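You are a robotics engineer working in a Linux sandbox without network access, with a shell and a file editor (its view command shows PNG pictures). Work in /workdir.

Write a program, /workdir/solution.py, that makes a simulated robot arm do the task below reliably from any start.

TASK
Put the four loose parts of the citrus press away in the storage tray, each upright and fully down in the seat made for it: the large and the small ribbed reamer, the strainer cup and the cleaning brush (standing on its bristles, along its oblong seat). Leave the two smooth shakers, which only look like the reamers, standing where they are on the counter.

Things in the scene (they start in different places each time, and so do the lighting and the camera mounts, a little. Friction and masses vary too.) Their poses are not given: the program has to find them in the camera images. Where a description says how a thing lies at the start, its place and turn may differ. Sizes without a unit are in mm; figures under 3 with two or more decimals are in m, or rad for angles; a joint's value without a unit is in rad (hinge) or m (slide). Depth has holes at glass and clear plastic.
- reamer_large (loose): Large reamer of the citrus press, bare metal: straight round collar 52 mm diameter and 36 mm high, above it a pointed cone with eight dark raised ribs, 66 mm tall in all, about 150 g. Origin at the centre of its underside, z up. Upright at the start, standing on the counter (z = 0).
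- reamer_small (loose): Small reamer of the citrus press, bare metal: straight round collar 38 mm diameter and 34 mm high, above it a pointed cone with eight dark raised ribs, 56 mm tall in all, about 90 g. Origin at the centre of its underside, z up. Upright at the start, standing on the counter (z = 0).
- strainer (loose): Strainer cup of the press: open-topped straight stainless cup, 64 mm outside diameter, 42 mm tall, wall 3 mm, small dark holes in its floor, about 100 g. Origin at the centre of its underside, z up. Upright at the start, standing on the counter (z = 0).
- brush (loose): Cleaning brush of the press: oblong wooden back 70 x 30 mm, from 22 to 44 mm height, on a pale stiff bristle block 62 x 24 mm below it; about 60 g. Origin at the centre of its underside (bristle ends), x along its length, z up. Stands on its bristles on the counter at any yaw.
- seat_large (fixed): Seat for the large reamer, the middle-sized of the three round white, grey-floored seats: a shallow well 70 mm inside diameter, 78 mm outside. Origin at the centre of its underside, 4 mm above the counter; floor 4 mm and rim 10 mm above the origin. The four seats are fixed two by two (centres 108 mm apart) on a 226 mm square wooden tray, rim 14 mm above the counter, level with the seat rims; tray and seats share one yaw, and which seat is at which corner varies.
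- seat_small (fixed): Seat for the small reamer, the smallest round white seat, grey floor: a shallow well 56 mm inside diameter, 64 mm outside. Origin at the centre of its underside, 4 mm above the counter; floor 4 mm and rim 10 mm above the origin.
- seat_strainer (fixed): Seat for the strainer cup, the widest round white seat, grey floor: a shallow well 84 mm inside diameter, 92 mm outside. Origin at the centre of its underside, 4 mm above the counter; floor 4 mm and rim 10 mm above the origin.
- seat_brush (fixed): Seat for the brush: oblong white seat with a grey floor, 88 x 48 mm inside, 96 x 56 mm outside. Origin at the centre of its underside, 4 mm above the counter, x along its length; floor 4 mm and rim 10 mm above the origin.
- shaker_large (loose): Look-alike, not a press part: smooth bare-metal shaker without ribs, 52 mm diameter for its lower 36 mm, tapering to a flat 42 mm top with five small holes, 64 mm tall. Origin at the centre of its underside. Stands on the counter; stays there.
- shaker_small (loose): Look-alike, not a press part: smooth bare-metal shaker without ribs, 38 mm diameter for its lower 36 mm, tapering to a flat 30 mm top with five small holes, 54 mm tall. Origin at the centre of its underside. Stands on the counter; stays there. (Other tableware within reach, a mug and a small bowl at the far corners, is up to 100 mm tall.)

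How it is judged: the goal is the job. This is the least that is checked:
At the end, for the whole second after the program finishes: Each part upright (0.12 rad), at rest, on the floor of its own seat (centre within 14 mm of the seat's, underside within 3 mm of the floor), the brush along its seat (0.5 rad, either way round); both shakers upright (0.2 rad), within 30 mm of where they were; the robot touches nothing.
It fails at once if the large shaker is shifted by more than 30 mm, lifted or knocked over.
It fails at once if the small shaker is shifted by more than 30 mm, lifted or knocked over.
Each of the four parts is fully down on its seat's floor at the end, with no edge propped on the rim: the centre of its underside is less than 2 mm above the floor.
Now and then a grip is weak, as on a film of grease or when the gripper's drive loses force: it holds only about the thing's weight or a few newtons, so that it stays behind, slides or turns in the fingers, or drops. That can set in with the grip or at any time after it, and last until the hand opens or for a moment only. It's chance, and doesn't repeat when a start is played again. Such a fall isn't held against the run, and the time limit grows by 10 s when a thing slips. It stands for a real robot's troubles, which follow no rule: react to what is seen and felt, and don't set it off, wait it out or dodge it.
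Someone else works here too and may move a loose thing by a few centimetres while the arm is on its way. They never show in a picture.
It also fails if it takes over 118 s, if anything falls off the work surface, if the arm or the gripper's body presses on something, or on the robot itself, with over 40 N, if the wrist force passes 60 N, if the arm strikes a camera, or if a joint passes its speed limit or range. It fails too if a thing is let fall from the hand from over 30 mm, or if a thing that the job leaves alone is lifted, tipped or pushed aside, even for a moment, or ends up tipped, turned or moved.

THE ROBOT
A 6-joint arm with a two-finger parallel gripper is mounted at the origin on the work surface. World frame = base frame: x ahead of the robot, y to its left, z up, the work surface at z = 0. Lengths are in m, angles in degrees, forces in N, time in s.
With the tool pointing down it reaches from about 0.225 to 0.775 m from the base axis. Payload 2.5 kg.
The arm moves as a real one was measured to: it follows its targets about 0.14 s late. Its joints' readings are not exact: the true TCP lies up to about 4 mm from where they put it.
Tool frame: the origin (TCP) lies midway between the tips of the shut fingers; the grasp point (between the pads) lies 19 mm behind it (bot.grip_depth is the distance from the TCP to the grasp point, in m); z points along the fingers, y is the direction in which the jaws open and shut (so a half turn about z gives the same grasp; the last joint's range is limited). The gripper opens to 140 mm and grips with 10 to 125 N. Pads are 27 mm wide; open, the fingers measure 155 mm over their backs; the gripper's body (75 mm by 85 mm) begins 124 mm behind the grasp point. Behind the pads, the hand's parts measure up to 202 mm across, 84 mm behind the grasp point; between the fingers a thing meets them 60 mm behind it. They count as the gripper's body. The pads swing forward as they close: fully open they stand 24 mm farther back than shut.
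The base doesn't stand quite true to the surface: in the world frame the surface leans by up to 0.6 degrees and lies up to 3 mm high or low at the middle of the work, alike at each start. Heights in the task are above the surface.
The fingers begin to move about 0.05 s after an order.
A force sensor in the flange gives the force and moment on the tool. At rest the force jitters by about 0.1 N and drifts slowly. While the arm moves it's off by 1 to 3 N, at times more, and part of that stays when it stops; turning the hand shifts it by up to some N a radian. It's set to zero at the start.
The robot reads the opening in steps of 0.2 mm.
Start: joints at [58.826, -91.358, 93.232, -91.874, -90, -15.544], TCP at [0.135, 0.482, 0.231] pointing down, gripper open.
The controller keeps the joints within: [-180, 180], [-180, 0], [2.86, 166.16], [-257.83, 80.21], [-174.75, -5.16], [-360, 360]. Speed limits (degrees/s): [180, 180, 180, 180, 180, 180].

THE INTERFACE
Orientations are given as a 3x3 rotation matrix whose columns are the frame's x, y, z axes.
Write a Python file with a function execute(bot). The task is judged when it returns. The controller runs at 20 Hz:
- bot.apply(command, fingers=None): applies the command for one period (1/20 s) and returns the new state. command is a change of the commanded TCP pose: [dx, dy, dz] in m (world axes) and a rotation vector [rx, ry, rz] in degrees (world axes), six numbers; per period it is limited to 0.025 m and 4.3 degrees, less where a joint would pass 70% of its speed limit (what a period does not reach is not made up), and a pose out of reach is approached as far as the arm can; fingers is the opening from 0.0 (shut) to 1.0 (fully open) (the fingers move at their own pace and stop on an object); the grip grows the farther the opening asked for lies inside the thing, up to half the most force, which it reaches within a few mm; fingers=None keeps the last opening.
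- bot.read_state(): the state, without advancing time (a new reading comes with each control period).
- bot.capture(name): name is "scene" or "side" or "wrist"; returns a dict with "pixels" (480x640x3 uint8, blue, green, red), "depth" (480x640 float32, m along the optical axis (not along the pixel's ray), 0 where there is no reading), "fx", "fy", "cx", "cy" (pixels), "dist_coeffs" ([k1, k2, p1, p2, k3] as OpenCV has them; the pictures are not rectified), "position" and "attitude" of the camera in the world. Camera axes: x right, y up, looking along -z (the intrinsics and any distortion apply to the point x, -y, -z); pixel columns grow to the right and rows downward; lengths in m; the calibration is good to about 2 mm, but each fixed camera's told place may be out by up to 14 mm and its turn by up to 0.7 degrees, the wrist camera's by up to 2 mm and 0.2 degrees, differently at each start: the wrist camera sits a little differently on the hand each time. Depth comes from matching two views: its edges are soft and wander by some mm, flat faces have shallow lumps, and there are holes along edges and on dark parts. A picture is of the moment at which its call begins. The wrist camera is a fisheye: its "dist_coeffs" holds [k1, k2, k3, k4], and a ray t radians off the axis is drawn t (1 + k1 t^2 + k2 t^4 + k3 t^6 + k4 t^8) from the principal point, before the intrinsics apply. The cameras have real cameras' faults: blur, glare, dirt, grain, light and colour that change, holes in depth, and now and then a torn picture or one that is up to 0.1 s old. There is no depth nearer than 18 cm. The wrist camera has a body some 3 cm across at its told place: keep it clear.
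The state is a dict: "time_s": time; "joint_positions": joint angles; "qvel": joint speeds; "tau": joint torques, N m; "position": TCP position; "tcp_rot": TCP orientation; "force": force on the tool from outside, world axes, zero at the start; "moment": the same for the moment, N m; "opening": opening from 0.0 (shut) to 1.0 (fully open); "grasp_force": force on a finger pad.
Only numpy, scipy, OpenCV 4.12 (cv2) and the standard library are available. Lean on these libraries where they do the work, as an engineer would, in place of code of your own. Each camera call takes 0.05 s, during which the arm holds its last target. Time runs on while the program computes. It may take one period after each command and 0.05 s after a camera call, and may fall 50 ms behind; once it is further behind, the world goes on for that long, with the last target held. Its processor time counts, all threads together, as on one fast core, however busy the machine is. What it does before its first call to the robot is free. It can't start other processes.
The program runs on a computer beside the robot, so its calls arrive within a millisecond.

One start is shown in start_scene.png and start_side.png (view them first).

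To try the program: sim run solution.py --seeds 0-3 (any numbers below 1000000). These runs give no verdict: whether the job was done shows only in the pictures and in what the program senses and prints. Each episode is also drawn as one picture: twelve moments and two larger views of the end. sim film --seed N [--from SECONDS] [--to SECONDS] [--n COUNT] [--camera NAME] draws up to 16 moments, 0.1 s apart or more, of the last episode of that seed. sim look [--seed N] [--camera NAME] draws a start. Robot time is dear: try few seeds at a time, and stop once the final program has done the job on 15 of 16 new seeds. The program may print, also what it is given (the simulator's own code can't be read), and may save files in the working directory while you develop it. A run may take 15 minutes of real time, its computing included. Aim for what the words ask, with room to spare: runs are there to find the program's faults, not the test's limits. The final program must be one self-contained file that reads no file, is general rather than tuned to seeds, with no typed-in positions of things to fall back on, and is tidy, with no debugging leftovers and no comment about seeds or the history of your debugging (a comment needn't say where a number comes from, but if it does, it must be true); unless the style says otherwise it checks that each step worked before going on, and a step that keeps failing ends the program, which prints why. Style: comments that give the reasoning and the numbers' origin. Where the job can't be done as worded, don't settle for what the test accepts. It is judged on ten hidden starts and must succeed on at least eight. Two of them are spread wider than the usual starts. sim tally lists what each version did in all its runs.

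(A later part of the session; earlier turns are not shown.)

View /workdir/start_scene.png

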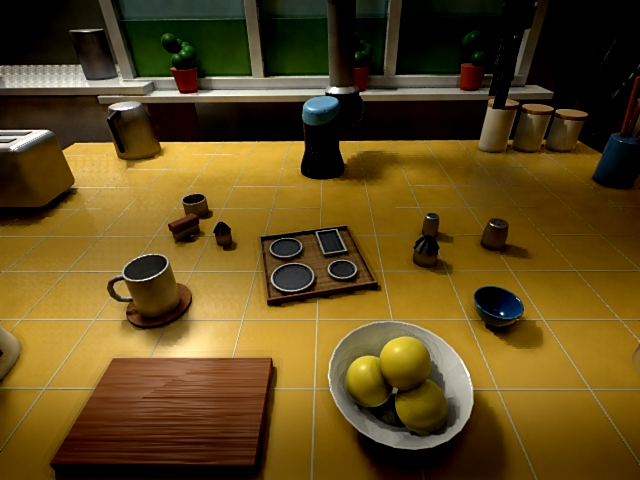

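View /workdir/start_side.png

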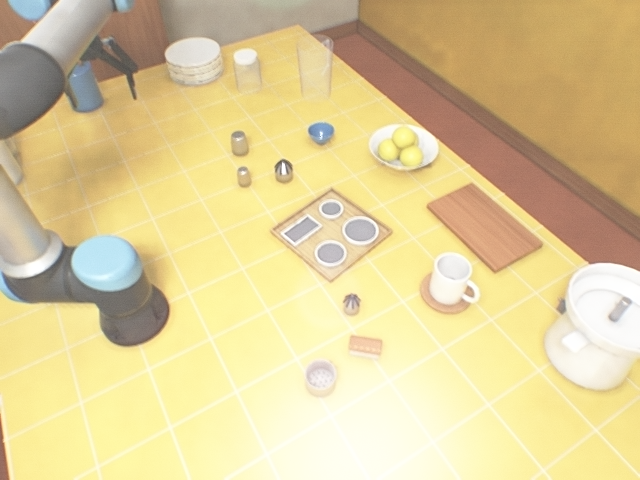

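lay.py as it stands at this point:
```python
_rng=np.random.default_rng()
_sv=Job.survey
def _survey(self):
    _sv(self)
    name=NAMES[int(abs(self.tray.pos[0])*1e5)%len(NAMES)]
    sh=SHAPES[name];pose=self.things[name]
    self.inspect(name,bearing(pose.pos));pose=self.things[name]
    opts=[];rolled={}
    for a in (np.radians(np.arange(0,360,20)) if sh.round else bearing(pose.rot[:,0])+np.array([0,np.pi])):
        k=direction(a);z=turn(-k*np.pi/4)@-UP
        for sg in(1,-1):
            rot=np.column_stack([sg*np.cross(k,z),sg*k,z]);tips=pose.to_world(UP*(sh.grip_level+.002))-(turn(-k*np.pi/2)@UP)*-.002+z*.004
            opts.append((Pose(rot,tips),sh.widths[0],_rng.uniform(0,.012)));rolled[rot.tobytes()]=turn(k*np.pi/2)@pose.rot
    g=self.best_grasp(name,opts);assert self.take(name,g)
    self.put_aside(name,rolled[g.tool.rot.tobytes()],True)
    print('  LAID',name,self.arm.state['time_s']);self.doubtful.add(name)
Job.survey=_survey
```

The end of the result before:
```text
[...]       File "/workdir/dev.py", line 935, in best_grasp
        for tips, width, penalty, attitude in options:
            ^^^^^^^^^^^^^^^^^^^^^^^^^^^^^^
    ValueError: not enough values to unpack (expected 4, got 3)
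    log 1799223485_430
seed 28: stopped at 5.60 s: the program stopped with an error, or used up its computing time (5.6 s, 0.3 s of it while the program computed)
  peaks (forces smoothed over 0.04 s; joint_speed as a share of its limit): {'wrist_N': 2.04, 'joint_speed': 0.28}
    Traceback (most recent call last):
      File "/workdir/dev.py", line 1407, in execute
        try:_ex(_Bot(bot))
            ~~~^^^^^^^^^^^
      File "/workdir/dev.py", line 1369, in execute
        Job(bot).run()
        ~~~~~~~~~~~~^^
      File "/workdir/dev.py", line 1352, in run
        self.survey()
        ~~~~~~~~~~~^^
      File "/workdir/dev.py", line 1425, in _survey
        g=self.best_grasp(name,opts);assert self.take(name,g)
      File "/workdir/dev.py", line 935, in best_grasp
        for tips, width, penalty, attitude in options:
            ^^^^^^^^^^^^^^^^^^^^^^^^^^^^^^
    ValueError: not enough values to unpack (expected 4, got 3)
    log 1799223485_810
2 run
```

```bash
cd /workdir; sed -i 's/opts.append((Pose(rot,tips),sh.widths\[0\],_rng.uniform(0,.012)))/opts.append(Option(Pose(rot,tips),sh.widths[0],_rng.uniform(0,.012)))/' lay.py; (cat solution.py hook.py lay.py; echo "NAMES=['strainer']") > dev.py; sim run dev.py --seeds 27-28 > out2.txt 2>&1; grep -vE "measure_in|route|set_down|drawn|printed|place off|survey all" out2.txt; wc solution.py; sed -n 1,480p solution.py | tail -n +215
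```

```bash
cd /workdir; sed -n '/^# ------.* the job/,/# ---- carrying/p' solution.py
```

```bash
cd /workdir; sed -n '/# ---- carrying/,$p' solution.py
```

```text
seed 27: ran (116.64 s, 4.79 s of it while the program computed)
  peaks (forces smoothed over 0.04 s; joint_speed as a share of its limit): {'wrist_N': 10.51, 'joint_speed': 0.67}; upsets: ['reamer_large was moved 32 mm at 4.7 s']
    log 1799223510_915
      [9.3] last_look strainer [-1.4, -1.0, 0.9] 0.99 open 90 room 47.6 tilt 0.00
      LAID strainer 17.95
      [19.9] find_again [518.8, 268.7, 34.8] tilt 1.56
     22.8 s  strainer: it lies on its side or its top; turning it
      [27.1] last_look strainer None 0.96 open 90 room 34.1 tilt 1.59
     27.1 s  strainer: it would not lie still
      [29.2] find_again [488.6, 288.7, 35.1] tilt 1.59
     29.9 s  strainer: it lies on its side or its top; turning it
      [34.1] last_look strainer None 0.97 open 90 room 51.0 tilt 1.59
     34.1 s  strainer: it would not lie still
      [37.1] find_again [488.4, 288.4, 34.9] tilt 1.59
     38.3 s  strainer: it lies on its side or its top; turning it
      [42.4] last_look strainer None 0.99 open 90 room 47.0 tilt 1.59
     42.4 s  strainer: it would not lie still
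      [44.5] find_again [488.1, 289.1, 34.9] tilt 1.58
      [46.5] last_look reamer_small [0.3, -0.2, -0.2] 0.96 open 64 room 34.6 tilt 0.00
     49.1 s  reamer_small: the grip is weak; it is put back to be gripped anew
      [51.0] find_again [416.7, 389.8, 3.7] tilt 0.00
      [52.8] last_look reamer_small [-0.2, -0.1, -0.3] 0.99 open 64 room 34.5 tilt 0.00
     61.5 s  reamer_small: seated
      [64.1] last_look brush [-1.0, 0.3, -0.1] 0.98 open 56 room 99.6 tilt 0.00
     73.8 s  brush: seated
      [76.3] last_look reamer_large [0.1, 0.1, -0.4] 0.94 open 78 room 23.3 tilt 0.00
     86.6 s  reamer_large: seated
     88.2 s  strainer: it lies on its side or its top; turning it
      [92.2] last_look strainer None 0.98 open 90 room 51.4 tilt 1.58
     92.2 s  strainer: it would not lie still
      [94.2] find_again [488.2, 288.7, 35.3] tilt 1.59
     94.9 s  strainer: it lies on its side or its top; turning it
      [99.0] last_look strainer None 0.98 open 90 room 44.1 tilt 1.58
     99.0 s  strainer: it would not lie still
      [101.1] find_again [488.6, 288.3, 35.0] tilt 1.58
    101.8 s  strainer: it lies on its side or its top; turning it
      [105.9] last_look strainer None 0.98 open 90 room 34.3 tilt 1.57
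    105.9 s  strainer: it would not lie still
      [108.0] find_again [488.6, 288.7, 35.0] tilt 1.58
    110.7 s  strainer: it lies on its side or its top; turning it
      [114.8] last_look strainer None 0.98 open 90 room 38.9 tilt 1.59
    114.8 s  strainer: it would not lie still
    Stopped: strainer is not seated after 7 tries
seed 28: ran (93.46 s, 1.41 s of it while the program computed)
  peaks (forces smoothed over 0.04 s; joint_speed as a share of its limit): {'wrist_N': 11.93, 'joint_speed': 0.59}
    log 1799223510_325
      [7.6] last_look strainer [-2.1, 1.3, 1.1] 0.98 open 90 room 64.1 tilt 0.00
      LAID strainer 16.1333
      [17.7] find_again [309.3, -348.9, 38.1] tilt 1.59
     19.4 s  strainer: it lies on its side or its top; turning it
      [24.0] last_look strainer [1.8, 4.0, -2.4] 0.99 open 90 room 43.4 tilt 1.59
      [35.6] last_look strainer [-0.8, -0.2, -0.3] 0.94 open 90 room 64.8 tilt 0.00
     45.5 s  strainer: seated
      [47.7] last_look reamer_large [-0.8, -0.0, -0.6] 0.94 open 78 room 88.9 tilt 0.00
     49.2 s  reamer_large: there is no room for the hand at its seat
      [54.9] find_again [468.0, -210.0, 6.1] tilt 0.00
      [56.8] last_look reamer_large [-1.1, -0.2, -0.3] 0.95 open 78 room 84.4 tilt 0.00
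     66.0 s  reamer_large: seated
      [68.4] last_look brush [-0.2, -0.1, -0.3] 0.94 open 56 room 45.2 tilt 0.00
     77.5 s  brush: seated
      [80.2] last_look reamer_small [-0.7, 0.1, -0.5] 0.99 open 64 room 97.0 tilt 0.00
     90.1 s  reamer_small: seated
    All four parts are in their seats.
2 run
 1372  7895 65202 solution.py
    # Heights are known better than outlines, so room below the tips counts threefold.
    gaps = np.maximum([abs(x) - half_x, abs(y) - half_y, -3 * back], 0)
    return np.sqrt((gaps ** 2).sum(0))


def hand_clearance(tool, opening, obstacles):
    return hand_gaps(tool, opening, obstacles).min(initial=1.0)


def reachable(tool):
    """Whether the wrist, some 0.34 m behind the TCP, stays within the arm's reach."""
    wrist = tool.pos - 0.34 * tool.rot[:, 2]
    leaning = angle_between(tool.rot[:, 2], -UP) > 0.3
    low, high = (0.28, 0.72) if leaning else REACH
    return low <= np.hypot(*wrist[:2]) <= high


def squared_by_pads(shape, grip):
    """A part's measured pose in the tool's frame, less what flat pads rule out."""
    jaws = grip.rot[1]  # the jaws' axis in the part's frame
    flush = jaws * [1, 1, 0]
    if not shape.round:
        flush[np.argmin(abs(flush[:2]))] = 0
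    middle = UP * shape.grip_level
    rot = turn(swing(flush, jaws))
    grip = grip.compose(Pose(rot, middle - rot @ middle))
    # The pads also centre it; 2 mm are left for the error in the camera's mount.
    aside = grip.to_world(middle)[1]
    return grip.moved(np.array([0, np.clip(aside, -2 * MM, 2 * MM) - aside, 0]))


class Arm:
    """Smooth straight moves of the commanded pose, with force and grip watched."""

    def __init__(self, bot):
        self.bot = bot
        self.state = bot.read_state()
        self.target = self.pose
        self.fingers = self.state["opening"]
        self.held_width = None

    @property
    def pose(self):
        return Pose(self.state["tcp_rot"], self.state["position"])

    @property
    def opening(self):
        return self.state["opening"] * STROKE

    @property
    def time_left(self):
        return TIME_LIMIT - self.state["time_s"]

    def step(self, target=None):
        target = target or self.target
        spin = Rotation.from_matrix(target.rot @ self.target.rot.T).as_rotvec(degrees=True)
        self.state = self.bot.apply(np.r_[target.pos - self.target.pos, spin], self.fingers)
        self.target = target

    def wait(self, seconds):
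        for _ in range(round(seconds / PERIOD)):
            self.step()

    def settle(self):
        """Let the arm, 0.14 s late, catch up; a picture may be 0.1 s old on top."""
        for _ in range(14):
            self.step()
            if np.abs(self.state["qvel"]).max() < 0.6:
                break
        # What the controller cut off a move is not made up: adopt where the arm is.
        if np.linalg.norm(self.pose.pos - self.target.pos) > 3 * MM:
            self.wait(0.3)
            self.target = self.pose

    def set_opening(self, width, wait=False):
        self.fingers = float(np.clip(width / STROKE, 0, 1))
        if wait:
            self.wait(0.15)
            for _ in range(40):
                before = self.opening
                self.step()
                if abs(self.opening - before) < 0.3 * MM:
                    break

    @property
    def grip_is_weak(self):
        """A sound grip reads about 63 N."""
        return self.held_width is not None and self.state["grasp_force"] < 30

    def check_grip(self):
        """The fingers close in once the part's straight band has slid out of them."""
        if self.held_width is not None and self.opening < self.held_width - 4 * MM:
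            self.wait(0.4)
            # A reamer that has slid down may be caught again by its cone.
            self.held_width = self.opening if self.state["grasp_force"] > 5 else None
            raise Setback("it slipped in the fingers")

    @staticmethod
    def angles(tool):
        """Heading and lean. The heading is kept within half a turn of the bearing, so
        that interpolating it never winds up the last joint."""
        lean = swing(-UP, tool.rot[:, 2])
        heading = bearing(turn(-lean) @ tool.rot[:, 0])
        return np.r_[bearing(tool.pos) + wrap(heading - bearing(tool.pos)), lean]

    def move(self, goal, speed=0.4, force_limit=None, stop_if_weak=False):
        """Move in a straight line. Returns False if it stopped short: where the force
        changed by more than force_limit or, if asked, where the grip weakened."""
        start = self.target
        first, last = self.angles(start), self.angles(goal)
        spin = np.linalg.norm(last - first)
        last_joint = spin + abs(wrap(bearing(goal.pos) - bearing(start.pos)))
        # 75 and 110 degrees/s stay under the controller's caps of 86 and 126.
        seconds = max(np.linalg.norm(goal.pos - start.pos) / speed,
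                      spin / np.radians(75), last_joint / np.radians(110))
        ramp = 5 if speed > 0.05 else 1
        profile = np.convolve(np.ones(int(seconds / PERIOD) + 1), np.ones(ramp))
        rest_force = self.state["force"]  # the sensor drifts, so only changes count
        for share in np.cumsum(profile) / profile.sum():
            heading, *lean = first + share * (last - first)
            self.step(Pose(turn(lean) @ pointing_down(heading),
                           start.pos + share * (goal.pos - start.pos)))
            self.check_grip()
            if self.grip_is_weak and stop_if_weak:
                return False
            if self.grip_is_weak and speed > GENTLE:
                # Brake, so that a part about to drop is not thrown, and go on gently.
                return self.move(goal, GENTLE, force_limit)
            if force_limit and np.linalg.norm(self.state["force"] - rest_force) > force_limit:
                self.halt()
                return False
        return True

    def halt(self):
        """Pull the target, which runs ahead of the arm, back to where the arm is."""
        here = self.pose.pos
        while (gap := np.linalg.norm(here - self.target.pos)) > 1e-6:
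            self.step(self.target.moved((here - self.target.pos) * min(1, 0.02 / gap)))


# -------------------------------------------------------------------- perception

class View:
    """One depth picture as world points, with their heights above the counter."""
    _rays = {}

    def __init__(self, shot, tray=None, arm=None):
        """arm is given for the wrist camera, to mask the fingers."""
        self.shot, self.tray = shot, tray
        self.camera = Pose(shot["attitude"], shot["position"])
        depth = shot["depth"].copy()
        world = self.rays() @ self.camera.rot.T.astype(np.float32) * depth[..., None]
        world += self.camera.pos.astype(np.float32)
        if arm is not None:
            depth[self.finger_mask(world, depth, arm)] = 0
        self.depth = depth
        # Soft edges leave points hanging between a thing and the counter behind it.
        kernel = np.ones((3, 3), np.uint8)
        jump = cv2.dilate(depth, kernel) - cv2.erode(np.where(depth > 0, depth, 9), kernel)
        self.points = world[(depth > 0) & (jump < 0.04 * depth)]
        self.plane = self.fit_counter((30, 12, 6, 4) if arm is None else (8, 4, 2, 2))
        self.heights = self.points[:, 2] - self.counter(self.points)

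    def rays(self):
        """Per pixel, the camera-frame point at unit depth."""
        s = self.shot
        key = (s["fx"], s["fy"], s["cx"], s["cy"], *s["dist_coeffs"])
        if key not in self._rays:
            # The lens is smooth: undistort every eighth pixel and interpolate.
            rows, cols = s["depth"].shape
            grid = np.dstack(np.meshgrid(np.arange(0, cols + 1, 8.0), np.arange(0, rows + 1, 8.0)))
            lens = cv2.fisheye if self.fisheye else cv2
            flat = lens.undistortPoints(grid.reshape(-1, 1, 2), self.matrix, s["dist_coeffs"])
            u, v = np.meshgrid(np.arange(cols, dtype=np.float32) / 8,
                               np.arange(rows, dtype=np.float32) / 8)
            xy = cv2.remap(flat.reshape(grid.shape).astype(np.float32), u, v, cv2.INTER_LINEAR)
            self._rays[key] = np.dstack([xy[..., 0], -xy[..., 1], -np.ones_like(u)])
        return self._rays[key]

    @property
    def fisheye(self):
        return len(self.shot["dist_coeffs"]) == 4

    @property
    def matrix(self):
        s = self.shot
        return np.array([[s["fx"], 0, s["cx"]], [0, s["fy"], s["cy"]], [0, 0, 1]])

    @staticmethod
    def finger_mask(world, depth, arm):
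        near = (depth > 0) & (depth < 0.25)
        x, y, z = arm.pose.to_local(world[near]).T
        mask = np.zeros(depth.shape, np.uint8)
        mask[near] = ((abs(x) < 19 * MM) & (abs(y) > arm.opening / 2 - 3 * MM)
                      & (abs(y) < arm.opening / 2 + 25 * MM)
                      & (z < 5 * MM - tip_setback(arm.opening)))
        return cv2.dilate(mask, np.ones((5, 5), np.uint8)) > 0

    def over_tray(self, p, margin):
        if self.tray is None:
            return np.zeros(p.shape[:-1], bool)
        return abs(self.tray.to_local(p)[..., :2]).max(-1) < TRAY_HALF + margin

    def fit_counter(self, bands):
        """The counter's plane in this picture, which absorbs the camera's errors in
        height and lean. The tray's floor, only 4 mm higher, is left out."""
        p = self.points[::31].astype(float)
        p = p[(abs(p[:, 2]) < 0.04) & (p[:, 0] > -0.1) & (np.hypot(p[:, 0], p[:, 1]) < 0.9)]
        p = p[~self.over_tray(p, 20 * MM)]
        if len(p) < 200:
            raise Setback("the picture shows too little of the counter")
        terms = np.column_stack([p[:, :2], np.ones(len(p))])
        plane = np.array([0, 0, np.median(p[:, 2])])
        for band in bands:
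            near = abs(p[:, 2] - terms @ plane) < band * MM
            plane = np.linalg.lstsq(terms[near], p[near, 2], rcond=None)[0]
        return plane

    def counter(self, p):
        return p[..., 0] * self.plane[0] + p[..., 1] * self.plane[1] + self.plane[2]

    def depth_beyond(self, points):
        """How far behind each point the wrist camera saw a surface; NaN if it saw none."""
        local = self.camera.to_local(points) * [1, -1, -1]
        pixels = cv2.fisheye.distortPoints((local[:, :2] / local[:, 2:]).reshape(-1, 1, 2),
                                           self.matrix, self.shot["dist_coeffs"])
        u, v = pixels.reshape(-1, 2).T
        seen = ndimage.map_coordinates(self.depth, [v, u], order=0)
        return np.where(seen > 0, seen - local[:, 2], np.nan)

    def raised(self):
        """The points that stand clear above the tray's rims."""
        return self.points[(self.heights > RIM_HEIGHT + 5 * MM) & (self.heights < 0.14)]


class Grid:
    """The counter within reach, in square cells."""
    CELL = 4 * MM
    ORIGIN = np.array([-0.1, -0.9])
    SHAPE = (260, 450)

    @classmethod
    def index(cls, points):
        """Cell of each point; what lies outside lands in the border cells."""
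        cells = ((points[..., :2] - cls.ORIGIN) / cls.CELL).astype(int)
        return (cells[..., 0].clip(0, cls.SHAPE[0] - 1), cells[..., 1].clip(0, cls.SHAPE[1] - 1))

    @classmethod
    def centres(cls, cells):
        return cls.ORIGIN + (np.asarray(cells) + 0.5) * cls.CELL

    @classmethod
    def tops(cls, points, heights):
        """Greatest height in each cell; -1 where there is no point."""
        tops = np.full(cls.SHAPE, -1, np.float32)
        np.maximum.at(tops, cls.index(points), heights.astype(np.float32))
        tops[[0, -1]] = tops[:, [0, -1]] = -1
        return tops

    @classmethod
    def disc(cls, radius):
        size = 2 * int(np.ceil(radius / cls.CELL)) + 1
        return cv2.getStructuringElement(cv2.MORPH_ELLIPSE, (size, size))


def clusters(points, least):
```

```text
# ------------------------------------------------------------------------ the job

# An Option places the fingertips; its penalty is in m of room it would have to gain.
Option = namedtuple("Option", "tips width penalty attitude", defaults=[0, None])
Grasp = namedtuple("Grasp", "tool width opening attitude")


class Job:
    def __init__(self, bot):
        self.bot = bot
        self.arm = Arm(bot)
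        self.things = {}        # name -> last measured pose
        self.tray = None
        self.layout = {}        # name -> seat's pose in the tray's frame
        self.rims = None        # points on the tray's and the seats' rims, in the tray's frame
        self.view = None        # the last wrist picture
        self.tops = None        # heights of everything but the things
        self.rough = None       # cells of tops known only from the fixed cameras
        self.level = 0.0        # z of the counter under the hand
        self.doubtful = set()   # parts whose pose has to be measured afresh
        self.failures = dict.fromkeys(SEATS, 0)
        self.grip = None        # the held part's pose in the tool's frame

    # ---- looking

    def overview(self):
        """Height map from the fixed cameras, and the places where a part may stand."""
        maps, places = [], []
        for camera in ("side", "scene"):
            view = View(self.bot.capture(camera))
            low = view.heights < 0.115  # higher up there is only the robot
            maps.append(Grid.tops(view.points[low], view.heights[low]))
            for cluster in clusters(view.raised(), 25):
                centre, length, _ = footprint(cluster)
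                top = np.percentile(cluster[:, 2] - view.counter(cluster), 95)
                if (0.2 < np.hypot(*centre) < 0.8 and centre[0] > 0 and top < 0.085 and length < 0.17
                        and all(flat_distance(centre, place) > 0.04 for place in places)):
                    places.append(centre)
        # The side camera looks down more steeply; the other fills in its gaps.
        return np.where(maps[0] > -1, maps[0], maps[1]), places

    def shakers(self):
        return [pose.pos for name, pose in self.things.items() if name not in SEATS]

    def capture(self):
        self.arm.settle()
        self.view = View(self.bot.capture("wrist"), self.tray, self.arm)
        self.level = self.view.counter(self.arm.pose.pos)
        if self.layout and flat_distance(self.arm.pose.pos, self.tray.pos) < 0.13:
            # With seat and part measured in one picture, the camera's and the joints'
            # errors, some 5 mm between different arm poses, cancel between them.
            points = tray_points(self.view, self.tray)
            if len(points) > 2000:
                tray, explained = fit_tray(points, self.tray, self.layout)
                if explained > 0.8:
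                    self.tray = tray
        return self.view

    def look(self, sought=None):
        """Take a wrist picture with the hand empty and bring the map up to date.
        Returns the names of the things that were seen."""
        view, found = self.capture(), set()
        for _, name, pose in recognise(view, sought, self.shakers()):
            # Things get moved by a few cm; a match much farther off is a mistake.
            if name in self.things and flat_distance(pose.pos, self.things[name].pos) > 0.08:
                continue
            # Whatever was believed to be in this very place is not there.
            self.things = {other: known for other, known in self.things.items()
                           if flat_distance(known.pos, pose.pos) > 20 * MM}
            self.things[name] = pose
            found.add(name)
        found &= self.things.keys()
        low = view.heights < 0.115
        tops = Grid.tops(view.points[low], view.heights[low])
        seen = tops > -1
        covered = cv2.dilate(seen.astype(np.uint8), Grid.disc(0.02)) > 0
        self.tops[covered & self.rough] = 0
        self.rough &= ~covered
        self.tops[seen] = tops[seen]
        # Things are kept as shapes, so that one that moves leaves no ghost in the map.
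        for name, pose in self.things.items():
            under = np.zeros(Grid.SHAPE, np.uint8)
            under[Grid.index(pose.to_world(SHAPES[name].points))] = 1
            self.tops[cv2.dilate(under, Grid.disc(8 * MM)) > 0] = 0
        return found

    def obstacles(self, without, near=None):
        """World points on everything that stands on the counter, but for one part."""
        cells = np.argwhere(self.tops > RIM_HEIGHT / 2)
        points = [np.column_stack([Grid.centres(cells), self.tops[tuple(cells.T)] + self.level])]
        points += [SHAPES[name].outline(pose)
                   for name, pose in self.things.items() if name != without]
        points = np.vstack(points + [self.tray.to_world(self.rims) + UP * self.level])
        return points if near is None else points[flat_distance(points, near) < 0.25]

    def travel(self, goal):
        """Empty-handed move: up to travel height, over, and only then down."""
        arm, z = self.arm, self.level + TRAVEL_HEIGHT
        if arm.target.pos[2] < z - 5 * MM:
            arm.move(arm.target.moved(UP * (z - arm.target.pos[2])), 0.3)
        above = goal.moved(UP * max(0, z - goal.pos[2]))
        line = np.linspace(arm.target.pos, above.pos, 21)
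        radii = np.hypot(line[:, 0], line[:, 1])
        if radii.min() < min(0.28, radii[0], radii[-1]) - 0.01:  # go around the base
            around = bearing(line[radii.argmin()])
            arm.move(Pose(pointing_down(around), 0.36 * direction(around) + UP * line[10, 2]))
        arm.move(above)
        if above.pos[2] > goal.pos[2]:
            arm.move(goal, 0.2)

    def look_at(self, place, height, sought=None):
        """Look with the place in the upper half of the picture, clear of the fingers."""
        radius = np.clip(np.hypot(*place[:2]) - 0.07, 0.27, 0.68)
        spot = radius * direction(bearing(place)) + UP * (self.level + height)
        self.arm.set_opening(STROKE)
        self.travel(Pose(pointing_down(bearing(place)), spot))
        return self.look(sought)

    def survey(self):
        """Identify the things and measure the tray, in one sweep across the counter."""
        tops, places = self.overview()
        self.tray = spot_tray(tops)
        self.tops, self.rough = tops.clip(0), np.ones(Grid.SHAPE, bool)
        groups = [[self.tray.pos[:2]]]
        for place in sorted(places, key=lambda place: flat_distance(place, self.tray.pos)):
            group = next((group for group in groups[1:]
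                          if max(flat_distance(place, other) for other in group) < 0.3), None)
            groups.append([place]) if group is None else group.append(place)
        start = bearing(self.arm.pose.pos)
        for group in sorted(groups, key=lambda group: abs(bearing(np.mean(group, 0)) - start)):
            if group is groups[0]:
                self.measure_tray()
            elif len(self.things) < len(SHAPES):
                self.look_at(np.mean(group, 0), 0.22)
        # The shakers must be known before anything is carried past them.
        for place in places:
            if len(self.things) < len(SHAPES) and not self.accounted_for(place):
                self.look_at(place, 0.14)

    def accounted_for(self, place):
        return any(flat_distance(place, pose.pos) < 0.035 for pose in self.things.values())

    def measure_tray(self):
        for height in (0.16, 0.2, 0.24):
            try:
                self.look_at(self.tray.pos, height)
                view = self.view
                self.tray = spot_tray(Grid.tops(view.points, view.heights))
                points = tray_points(view, self.tray)
                self.tray, _ = fit_tray(points, self.tray, {})
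                layout = assign_seats(points, self.tray)
                self.tray, explained = fit_tray(points, self.tray, layout)
                if explained > 0.85:
                    self.layout, self.rims = layout, tray_rims(layout)
                    return
            except Setback as trouble:
                print(f"tray: {trouble}")
        raise GiveUp("the tray and its seats were not recognised")

    def find_again(self, name):
        """Measure a part afresh: where it was last, else where the fixed cameras show
        something new, else all over the arm's reach, else where it may have been taken
        for another thing."""
        last = self.things.pop(name, None)
        if last is not None:
            for height in (0.14, 0.24):
                if name in self.look_at(last.pos, height, name):
                    return
        places = sorted(self.overview()[1], key=lambda place: flat_distance(place, self.arm.pose.pos))
        sweep = [np.mean(REACH) * direction(angle) for angle in np.radians([-60, -30, 0, 30, 60])]
        for height, group in ((0.14, [place for place in places if not self.accounted_for(place)]),
                              (0.26, sweep),
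                              (0.14, [place for place in places if self.accounted_for(place)])):
            for place in group:
                if self.arm.time_left > 8 and name in self.look_at(place, height, name):
                    return
        raise Setback("it is nowhere to be seen")

    def seat(self, name):
        """Pose of the middle of a seat's floor."""
        seat = self.tray.compose(self.layout[name])
        return seat.moved(UP * (self.view.counter(seat.pos) + SEAT_FLOOR - seat.pos[2]))

    def is_seated(self, name, pose):
        """Upright, at floor height, near the middle, and 2 mm or more from the rim."""
        shape, local = SHAPES[name], self.seat(name).inverse().compose(pose)
        foot = local.to_world(shape.points[shape.points[:, 2] < 2 * MM])
        if shape.round:
            inside = np.hypot(foot[:, 0], foot[:, 1]).max() < SEATS[name][0] - 2 * MM
        else:
            inside = (abs(foot[:, :2]).max(0) < np.array(SEATS[name]) - 2 * MM).all()
            inside &= abs(wrap(bearing(local.rot[:, 0]), np.pi)) < 0.2
        return (inside and pose.tilt < 0.07 and abs(local.pos[2]) < 3 * MM
                and np.hypot(*local.pos[:2]) < 8 * MM)

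    def is_blocked(self, name):
        """Whether another part, one that dropped, lies in the way at this part's seat."""
        seat, reach = self.seat(name).pos, SHAPES[name].radius + 12 * MM
        return any(flat_distance(SHAPES[other].outline(pose), seat).min() < reach
                   for other, pose in self.things.items() if other != name)

    # ---- gripping

    def best_grasp(self, name, options):
        """The option with the most room for the hand and the least turning."""
        obstacles = self.obstacles(name, self.things[name].pos)
        now = self.arm.angles(self.arm.target)[0]
        best = (-np.inf, None)
        for tips, width, penalty, attitude in options:
            tool = tips.moved(tips.rot[:, 2] * tip_setback(width))
            if not reachable(tool):
                continue
            heading = self.arm.angles(tool)[0]
            penalty += 1.5 * MM * abs(heading - now) + 1.5 * MM * abs(heading - bearing(tool.pos))
            # Room at the part's sides forgives errors too, so wide jaws are preferred.
            for play in (13 * MM, 9 * MM, 6 * MM):
                room = hand_clearance(tool, width + 2 * play, obstacles)
                score = min(room, 20 * MM) + min(room, play) + 0.7 * play - penalty
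                if room > 4 * MM and score > best[0]:
                    best = (score, Grasp(tool, width, width + 2 * play, attitude))
                if room > 20 * MM:
                    break
        if best[1] is None:
            raise Setback("there is no room for the fingers")
        return best[1]

    def axial_grasp(self, name):
        """Down along the part's own axis; the brush preferably across its width."""
        shape, pose = SHAPES[name], self.things[name]
        tips = pose.to_world(UP * shape.tip_level)
        if shape.round:
            base = turn(swing(UP, pose.rot[:, 2]))
            return self.best_grasp(name, [
                Option(Pose(base @ pointing_down(heading), tips), shape.widths[0])
                for heading in np.radians(np.arange(0, 360, 10))])
        return self.best_grasp(name, [
            Option(Pose(pose.rot @ pointing_down(k * np.pi / 2), tips),
                   shape.widths[1 - k % 2], 12 * MM * (k % 2)) for k in range(4)])

    def fallen_grasp(self, name):
        """Grasp for a fallen part, with the attitude in which to put it down.

        It is rolled upright about the jaws' axis, the hand leaning one way to take it and
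        the other way to put it down; from upside down, onto its side first. Where reach
        or room allow no lean, it is taken from above and laid across the arm's line.
        """
        shape, pose = SHAPES[name], self.things[name]
        axis = pose.rot[:, 2]
        full_roll = pose.tilt - np.pi / 2 * (pose.tilt > 2.2)
        across = turn(UP * wrap(bearing(pose.pos) + np.pi / 2 - bearing(axis), np.pi))
        pivots = [np.cross(axis, UP) / max(np.sin(pose.tilt), 1e-9)]
        if pose.tilt > 2.9:  # flat on its top, it can be rolled any way
            pivots = [direction(angle) for angle in np.radians(np.arange(0, 360, 20))]
        outline, options = shape.outline(pose), []
        for pivot in pivots:
            side = 0
            if not shape.round:  # the pads have to meet the brush's ends or its sides
                side = np.argmax(abs(pivot @ pose.rot[:, :2]))
                pivot = pose.rot[:, side] * np.sign(pivot @ pose.rot[:, side])
            for share, penalty in ((0.5, 0), (0.4, 4), (0.6, 4), (0.3, 8), (0, 60)):
                roll = turn(pivot * full_roll) if share else across
                z = turn(-pivot * full_roll * share) @ -UP
                z -= pivot * (z @ pivot)
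                z /= np.linalg.norm(z)
                x = np.cross(pivot, z)
                tips = pose.to_world(UP * shape.grip_level) + z * 6 * MM
                # The pads' low corners stay 6 mm over the counter before and after the roll.
                for up in (UP, UP @ roll):
                    corner = tips @ up - 13.5 * MM * abs(x @ up)
                    tips = tips + up * max(0, (outline @ up).min() + 6 * MM - corner)
                options += [Option(Pose(np.column_stack([sign * x, sign * pivot, z]), tips + UP * lift),
                                   shape.widths[side], penalty * MM + 2 * lift, roll @ pose.rot)
                            for sign in (1, -1) for lift in (0, 5 * MM)]
        return self.best_grasp(name, options)

    def inspect(self, name, heading):
        """Measure a part from a little short of it with the hand wide open, so that the
        fingers hide none of it. Glare or a hole in the depth calls for another angle."""
        place = self.things[name].pos
        self.arm.set_opening(STROKE)
        for short, higher in ((35 * MM, 0), (75 * MM, 20 * MM), (20 * MM, 50 * MM)):
            spot = place - short * direction(heading)
            spot = np.clip(np.hypot(*spot[:2]), *REACH) * direction(bearing(spot))
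            self.travel(Pose(pointing_down(heading), spot + UP * (self.level + TRAVEL_HEIGHT + higher)))
            if name in self.look(name):
                return
        raise Setback("it is no longer where it was")

    def pick(self, name):
        """Grip a standing part. It may be moved while the arm is on its way, so it is
        measured on arrival, and checked once more with the fingertips just over it."""
        for _ in range(4):
            before = self.things[name]
            self.inspect(name, self.arm.angles(self.axial_grasp(name).tool)[0])
            if self.things[name].tilt > LYING:
                raise Setback("it has fallen over")
            if (flat_distance(self.things[name].pos, before.pos) < 20 * MM
                    and self.take(name, self.axial_grasp(name))):
                return
        raise Setback("it would not keep still")

    def take(self, name, grasp):
        """Approach along the fingers and grip. False if the last look spoke against it."""
        arm, back = self.arm, -grasp.tool.rot[:, 2]
        arm.set_opening(grasp.opening)
        self.travel(grasp.tool.moved(back * (TRAVEL_HEIGHT - 10 * MM)))
        # From 68 mm the tips still clear a shaker that has been put beside the part.
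        arm.move(grasp.tool.moved(back * 68 * MM), 0.2)
        shift = self.last_look(name, grasp)
        if shift is None:
            return False
        arm.move(arm.target.moved(shift), 0.05)
        if not arm.move(grasp.tool.moved(shift), 0.09, force_limit=8):
            raise Setback("the fingers met something on the way down")
        arm.wait(0.1)
        # 14 mm inside the part gives the full force and shows at once if it is lost.
        arm.set_opening(grasp.width - 14 * MM, wait=True)
        # Under load the opening reads 2 to 4 mm less than the part's width.
        if not -7 * MM < arm.opening - grasp.width < 2 * MM:
            raise Setback("the fingers did not close on its full width")
        arm.held_width = arm.opening
        self.grip = arm.pose.inverse().compose(self.things[name])
        return True

    def last_look(self, name, grasp):
        """The small shift that the grasp still needs, or None if the part has moved or the
        fingers' way is blocked. They hide some of the part now, so its pose is only
        tested and touched up, not found anew."""
        shape, before = SHAPES[name], self.things[name]
        middle = UP * shape.grip_level
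        for _ in range(2):
            view = self.capture()
            points = view.raised()
            points = points[flat_distance(points, before.pos) < 0.12].astype(float)
            own = shape.tree.query(before.to_local(points), distance_upper_bound=12 * MM)[0] < 1
            # A few stray points are soft edges; a thing in the way gives hundreds.
            intruding = (hand_gaps(grasp.tool, grasp.opening, points[~own]) == 0).sum()
            if own.sum() < 100 or intruding > 40:
                continue
            fit = fit_shape(name, thin_out(points[own], 300), before, view, True, least_seen=0.15)
            shift = fit.pose.to_world(middle) - before.to_world(middle)
            if fit.score > GOOD_FIT and np.linalg.norm(shift) < 7 * MM:
                self.things[name] = fit.pose
                return shift
        return None

    def measure_in_hand(self, name):
        """Update the part's pose in the tool's frame: it may have slid or turned."""
        arm, shape = self.arm, SHAPES[name]
        for _ in range(3):
            view = self.capture()
            arm.check_grip()
            guess = arm.pose.compose(self.grip)
            points = view.raised()
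            points = points[np.linalg.norm(points - arm.pose.pos, axis=1) < 0.08]
            local = abs(arm.pose.to_local(points))
            points = points[(local[:, 1] < arm.opening / 2 + 5 * MM) & (local[:, 0] < 0.05)]
            if len(points) < 100:
                continue
            points = thin_out(points.astype(float), 300)
            fit = fit_shape(name, points, guess, view, True, least_seen=0.15)
            if fit.score < 0.88:
                free = best_fit(fit_shape(name, points, guess.moved(-UP * drop), view, False)
                                for drop in (0, 12 * MM, 24 * MM))
                if free.score > fit.score + 0.05:
                    fit = free
            if fit.score > GOOD_FIT - 0.1:
                self.grip = squared_by_pads(shape, arm.pose.inverse().compose(fit.pose))
                return
        if arm.grip_is_weak:
            raise Setback("it is neither seen nor firmly felt in the hand")

    # ---- carrying and putting down
```

```text
    # ---- carrying and putting down

    def route(self, name, start, goal):
        """A turning point and the underside's height for a carry. Going around things
        is preferred to going over them: a part that drops then falls little, and onto
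        nothing."""
        shape = SHAPES[name]
        points = self.obstacles(name)
        tops = Grid.tops(points, points[:, 2] - self.level)
        # The part and the pads pass 15 mm over a thing or 12 mm beside it; the linkage is
        # 25 mm wider but starts some 50 mm above the underside.
        reach = max(shape.radius, self.arm.opening / 2 + 12 * MM) + 12 * MM
        needed = np.maximum(cv2.dilate(tops, Grid.disc(reach)),
                            cv2.dilate(tops, Grid.disc(reach + 25 * MM)) - 50 * MM) + 15 * MM
        from_shakers = np.ones(Grid.SHAPE, np.uint8)
        for place in self.shakers():
            from_shakers[Grid.index(place)] = 0
        from_shakers = cv2.distanceTransform(from_shakers, cv2.DIST_L2, 3) * Grid.CELL

        start, goal = start[:2], goal[:2]
        vias = (start + goal) / 2 + np.mgrid[-12:13, -12:13].reshape(2, -1).T * 0.025
        share = np.linspace(0, 1, 40)[:, None, None]
        paths = np.concatenate([start + share * (vias - start), vias + share * (goal - vias)])
        cells = Grid.index(paths)
        heights = np.maximum(needed[cells].max(0), CARRY_HEIGHT)
        stride = np.linalg.norm(np.diff(paths, axis=0), axis=2)
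        exposure = (stride * np.clip(1 - from_shakers[cells][1:] / 0.14, 0, 1)).sum(0)
        # 20 mm more height is worth a detour of 100 mm, and so is keeping off the shakers.
        cost = stride.sum(0) + 5 * heights + 6 * exposure
        radii = np.linalg.norm(paths, axis=2)
        cost[(radii.min(0) < min(0.28, radii[0, 0], radii[-1, 0]) - MM)
             | (radii.max(0) > max(0.72, radii[0, 0], radii[-1, 0]) + MM)] += 10
        best = cost.argmin()
        return vias[best], float(heights[best])

    def at_height(self, name, tool, height):
        """The tool pose, raised or lowered to put the held part's lowest point at height."""
        lowest = SHAPES[name].outline(tool.compose(self.grip))[:, 2].min()
        return tool.moved(UP * (self.level + height - lowest))

    def carry(self, name, plan, fresh=True):
        """Raise the part, check how it is held, and bring it over the tool pose that
        plan() gives for that grip. fresh: it still rests where it was gripped."""
        arm, goal = self.arm, plan()
        via, height = self.route(name, arm.target.pos, goal.pos)
        if max(angle_between(tool.rot[:, 2], -UP) for tool in (arm.target, goal)) > 0.3:
            height = max(height, 0.1)  # a leaning hand sweeps wider than the route allows for
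        origin = arm.target
        if not arm.move(self.at_height(name, origin, height), 0.15, stop_if_weak=fresh):
            arm.move(origin, 0.015, force_limit=5)
            arm.held_width = None
            raise Setback("the grip is weak; it is put back to be gripped anew")
        self.measure_in_hand(name)
        start, goal = self.at_height(name, arm.target, height), self.at_height(name, plan(), height)
        stops = [start] if start.pos[2] > arm.target.pos[2] + 4 * MM else []
        legs = np.array([flat_distance(start.pos, via), flat_distance(via, goal.pos)])
        if legs.sum() > flat_distance(start.pos, goal.pos) + 1.5 * MM:
            first, last = arm.angles(start), arm.angles(goal)
            heading, *lean = first + (last - first) * legs[0] / legs.sum()
            stops.append(Pose(turn(lean) @ pointing_down(heading),
                              np.r_[via, max(start.pos[2], goal.pos[2])]))
        for stop in stops + [goal]:
            # Slow enough that a part that drops out has a fair chance to stay on its feet.
            if not arm.move(stop, 0.2, force_limit=15):
                raise Setback("it struck something on the way")
        self.measure_in_hand(name)

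    def over_seat(self, name):
        """Tool pose that has the part upright on its seat, with room to open the hand."""
        seat, part = self.seat(name), self.arm.target.compose(self.grip)
        if self.is_blocked(name):  # being put aside at least frees the place it came from
            raise Setback("another part is in the way at its seat")
        if angle_between(self.grip.rot[:, 2], -UP) > LYING:
            raise Setback("it has turned too far in the fingers")
        upright = turn(swing(part.rot[:, 2], UP)) @ part.rot
        if SHAPES[name].round:
            spins = np.radians(np.arange(-180, 180, 15))
        else:
            spins = bearing(seat.rot[:, 0]) - bearing(upright[:, 0]) + np.array([0, np.pi])
        obstacles = self.obstacles(name, seat.pos)
        obstacles = obstacles[obstacles[:, 2] > self.level + RIM_HEIGHT + 6 * MM]
        now = self.arm.angles(self.arm.target)[0]

        def merit(tool):
            heading = self.arm.angles(tool)[0]
            room = hand_clearance(tool, self.arm.opening + RELEASE, obstacles)
            return (min(room, 12 * MM) - 4 * MM * abs(heading - now)
                    - 2 * MM * abs(heading - bearing(tool.pos)) - (not reachable(tool)))

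        tool = max((Pose(turn(UP * spin) @ upright, seat.pos).compose(self.grip.inverse())
                    for spin in spins), key=merit)
        if hand_clearance(tool, self.arm.opening + RELEASE, obstacles) == 0:
            raise Setback("there is no room for the hand at its seat")
        return tool

    def free_spot(self, name, attitude):
        """The nearest tool pose that has the part on open counter in the given attitude."""
        arm, shape = self.arm, SHAPES[name]
        obstacles = self.obstacles(name)
        here = arm.target.compose(self.grip).pos
        spots = here[:2] + np.mgrid[-8:9, -8:9].reshape(2, -1).T * 0.03
        radii = np.linalg.norm(spots, axis=1)
        # 50 mm around the part leaves room to grip it again from any side.
        spots = spots[(cKDTree(obstacles[:, :2]).query(spots)[0] > shape.radius + 50 * MM)
                      & (radii > 0.3) & (radii < 0.68) & (spots[:, 0] > 0.1)]
        options = [(spot, spin) for spot in spots for spin in np.radians(np.arange(-180, 180, 45))]
        options.sort(key=lambda option: flat_distance(option[0], here) + 0.1 * abs(option[1]))
        for spot, spin in options:
            tool = Pose(turn(UP * spin) @ attitude, np.r_[spot, 0]).compose(self.grip.inverse())
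            tool = self.at_height(name, tool, 0)
            if reachable(tool) and hand_clearance(tool, arm.opening + RELEASE, obstacles) > 15 * MM:
                return tool
        raise GiveUp(f"there is no free spot to put {name} down")

    def set_down(self, goal):
        """Lower the part to goal by feel; returns how much too early it touched.

        Contact is stiff: touching at 15 mm/s peaks near 30 N. That speed covers the 24 mm
        by which the part could have slid unseen, and a creep covers the last 2 mm.
        5 N is above the sensor's 1 to 3 N error in motion.
        """
        arm = self.arm
        if arm.target.pos[2] > goal.pos[2] + 28 * MM:
            arm.move(goal.moved(UP * 24 * MM), 0.12)
            arm.wait(0.15)
        if arm.move(goal.moved(UP * 2 * MM), 0.015, force_limit=5):
            arm.move(goal.moved(-UP * 5 * MM), 0.007, force_limit=5)
        return arm.pose.pos[2] - goal.pos[2]

    def let_go(self):
        arm = self.arm
        arm.held_width = self.grip = None
        arm.set_opening(arm.opening + RELEASE, wait=True)
        arm.move(arm.target.moved(-arm.target.rot[:, 2] * 0.09), 0.25)

    def place(self, name):
        arm = self.arm
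        for last_try in (False, True):
            goal = self.over_seat(name)
            above = goal.moved(UP * max(arm.target.pos[2] - goal.pos[2], 15 * MM))
            arm.move(above, 0.1)
            # The rim stands 6 mm over the floor: touching 3.5 mm early may mean the rim.
            if self.set_down(goal) < 3.5 * MM or last_try:
                break
            arm.move(arm.target.moved(UP * 20 * MM), 0.1)
            self.measure_in_hand(name)
        self.things[name] = arm.pose.compose(self.grip)
        self.let_go()
        self.inspect(name, arm.angles(arm.target)[0])

    def put_aside(self, name, attitude, fresh):
        """Put the held part on the counter in the given attitude."""
        goal = self.free_spot(name, attitude)
        self.carry(name, lambda: goal, fresh)
        self.set_down(self.at_height(name, goal, 0))
        self.things[name] = self.arm.pose.compose(self.grip)
        self.let_go()

    def recover(self, name):
        """After a setback, get the hand empty and clear without letting anything fall."""
        arm = self.arm
        for _ in range(3):
            if arm.held_width is None:
                break
            try:
                self.put_aside(name, arm.target.compose(self.grip).rot, fresh=False)
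            except Setback as trouble:
                self.report(name, trouble)
        if arm.held_width is not None:
            raise GiveUp(f"{name} cannot be put down")
        if self.grip is not None:
            self.things[name] = arm.pose.compose(self.grip)  # it fell about here
        if self.grip is not None or arm.target.pos[2] < self.level + 0.07:
            self.let_go()

    # ---- the whole job

    def report(self, name, news):
        print(f"{self.arm.state['time_s']:5.1f} s  {name}: {news}")

    def tell_ends_apart(self, name):
        """From above, a lying cup's ends look alike: look at one from 200 mm aside."""
        pose = self.things[name]
        along = direction(bearing(pose.rot[:, 2]))
        heading = bearing(pose.pos) + wrap(bearing(along) + np.pi / 2 - bearing(pose.pos), np.pi)
        spots = [pose.pos + side * along - 0.06 * direction(heading) for side in (-0.2, 0.2)]
        spot = min(spots, key=lambda spot: abs(np.hypot(*spot[:2]) - np.mean(REACH)))
        spot[2] = self.level + TRAVEL_HEIGHT
        self.travel(Pose(pointing_down(heading), spot))
        self.look(name)

    def stand_up(self, name):
        """One step towards getting a fallen part back on its feet."""
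        self.report(name, "it lies on its side or its top; turning it")
        if name == "strainer" and self.things[name].tilt < 2.2:
            self.tell_ends_apart(name)
        grasp = self.fallen_grasp(name)
        if not self.take(name, grasp):
            raise Setback("it would not lie still")
        self.put_aside(name, grasp.attitude, fresh=True)

    def put_away(self, name):
        for _ in range(4):
            if self.things[name].tilt > LYING:
                self.inspect(name, bearing(self.things[name].pos))
            if self.things[name].tilt > LYING:
                self.stand_up(name)
        self.pick(name)
        self.carry(name, lambda: self.over_seat(name))
        self.place(name)
        if not self.is_seated(name, self.things[name]):
            raise Setback("it is not properly in its seat")

    def unseated(self):
        """The parts that a look at the whole tray does not show in their seats."""
        missing = set(SEATS)
        for height in (0.15, 0.2):
            if missing:
                missing -= {name for name in self.look_at(self.tray.pos, height)
                            if name in SEATS and self.is_seated(name, self.things[name])}
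        return missing

    def next_part(self, todo):
        """A part that has dropped onto the tray, else the nearest. One that keeps failing
        waits for the others, which may be what is in its way."""
        def rank(name):
            place = self.things[name].pos if name in self.things else np.full(3, 9.0)
            return (self.is_blocked(name), self.failures[name] // 3,
                    not self.view.over_tray(place, 0.02), flat_distance(place, self.arm.pose.pos))

        return min(sorted(todo), key=rank)

    def attempt(self, name):
        """One try at a part; True once it has been seen in its seat."""
        self.grip = None
        try:
            if name in self.doubtful or name not in self.things:
                self.doubtful.discard(name)
                self.find_again(name)
                return self.is_seated(name, self.things[name])
            self.put_away(name)
            return True
        except Setback as trouble:
            self.report(name, trouble)
            self.failures[name] += 1
        self.recover(name)
        if self.failures[name] >= MAX_TRIES:
            raise GiveUp(f"{name} is not seated after {MAX_TRIES} tries")
        if name in self.things:
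            self.doubtful.add(name)
        return False

    def run(self):
        self.survey()
        todo = set(SEATS)
        while todo:
            # A part that has dropped may be in the others' way, so it is found first.
            name = self.next_part(self.doubtful or todo)
            if self.arm.time_left < 4:
                raise GiveUp(f"no time is left for {', '.join(sorted(todo))}")
            if self.attempt(name):
                self.report(name, "seated")
                todo.remove(name)
                if not todo and self.arm.time_left > 4:
                    todo = self.unseated()
                    self.doubtful = set(todo)


def execute(bot):
    try:
        Job(bot).run()
        print("All four parts are in their seats.")
    except (GiveUp, Setback) as reason:
        print(f"Stopped: {reason}")
```

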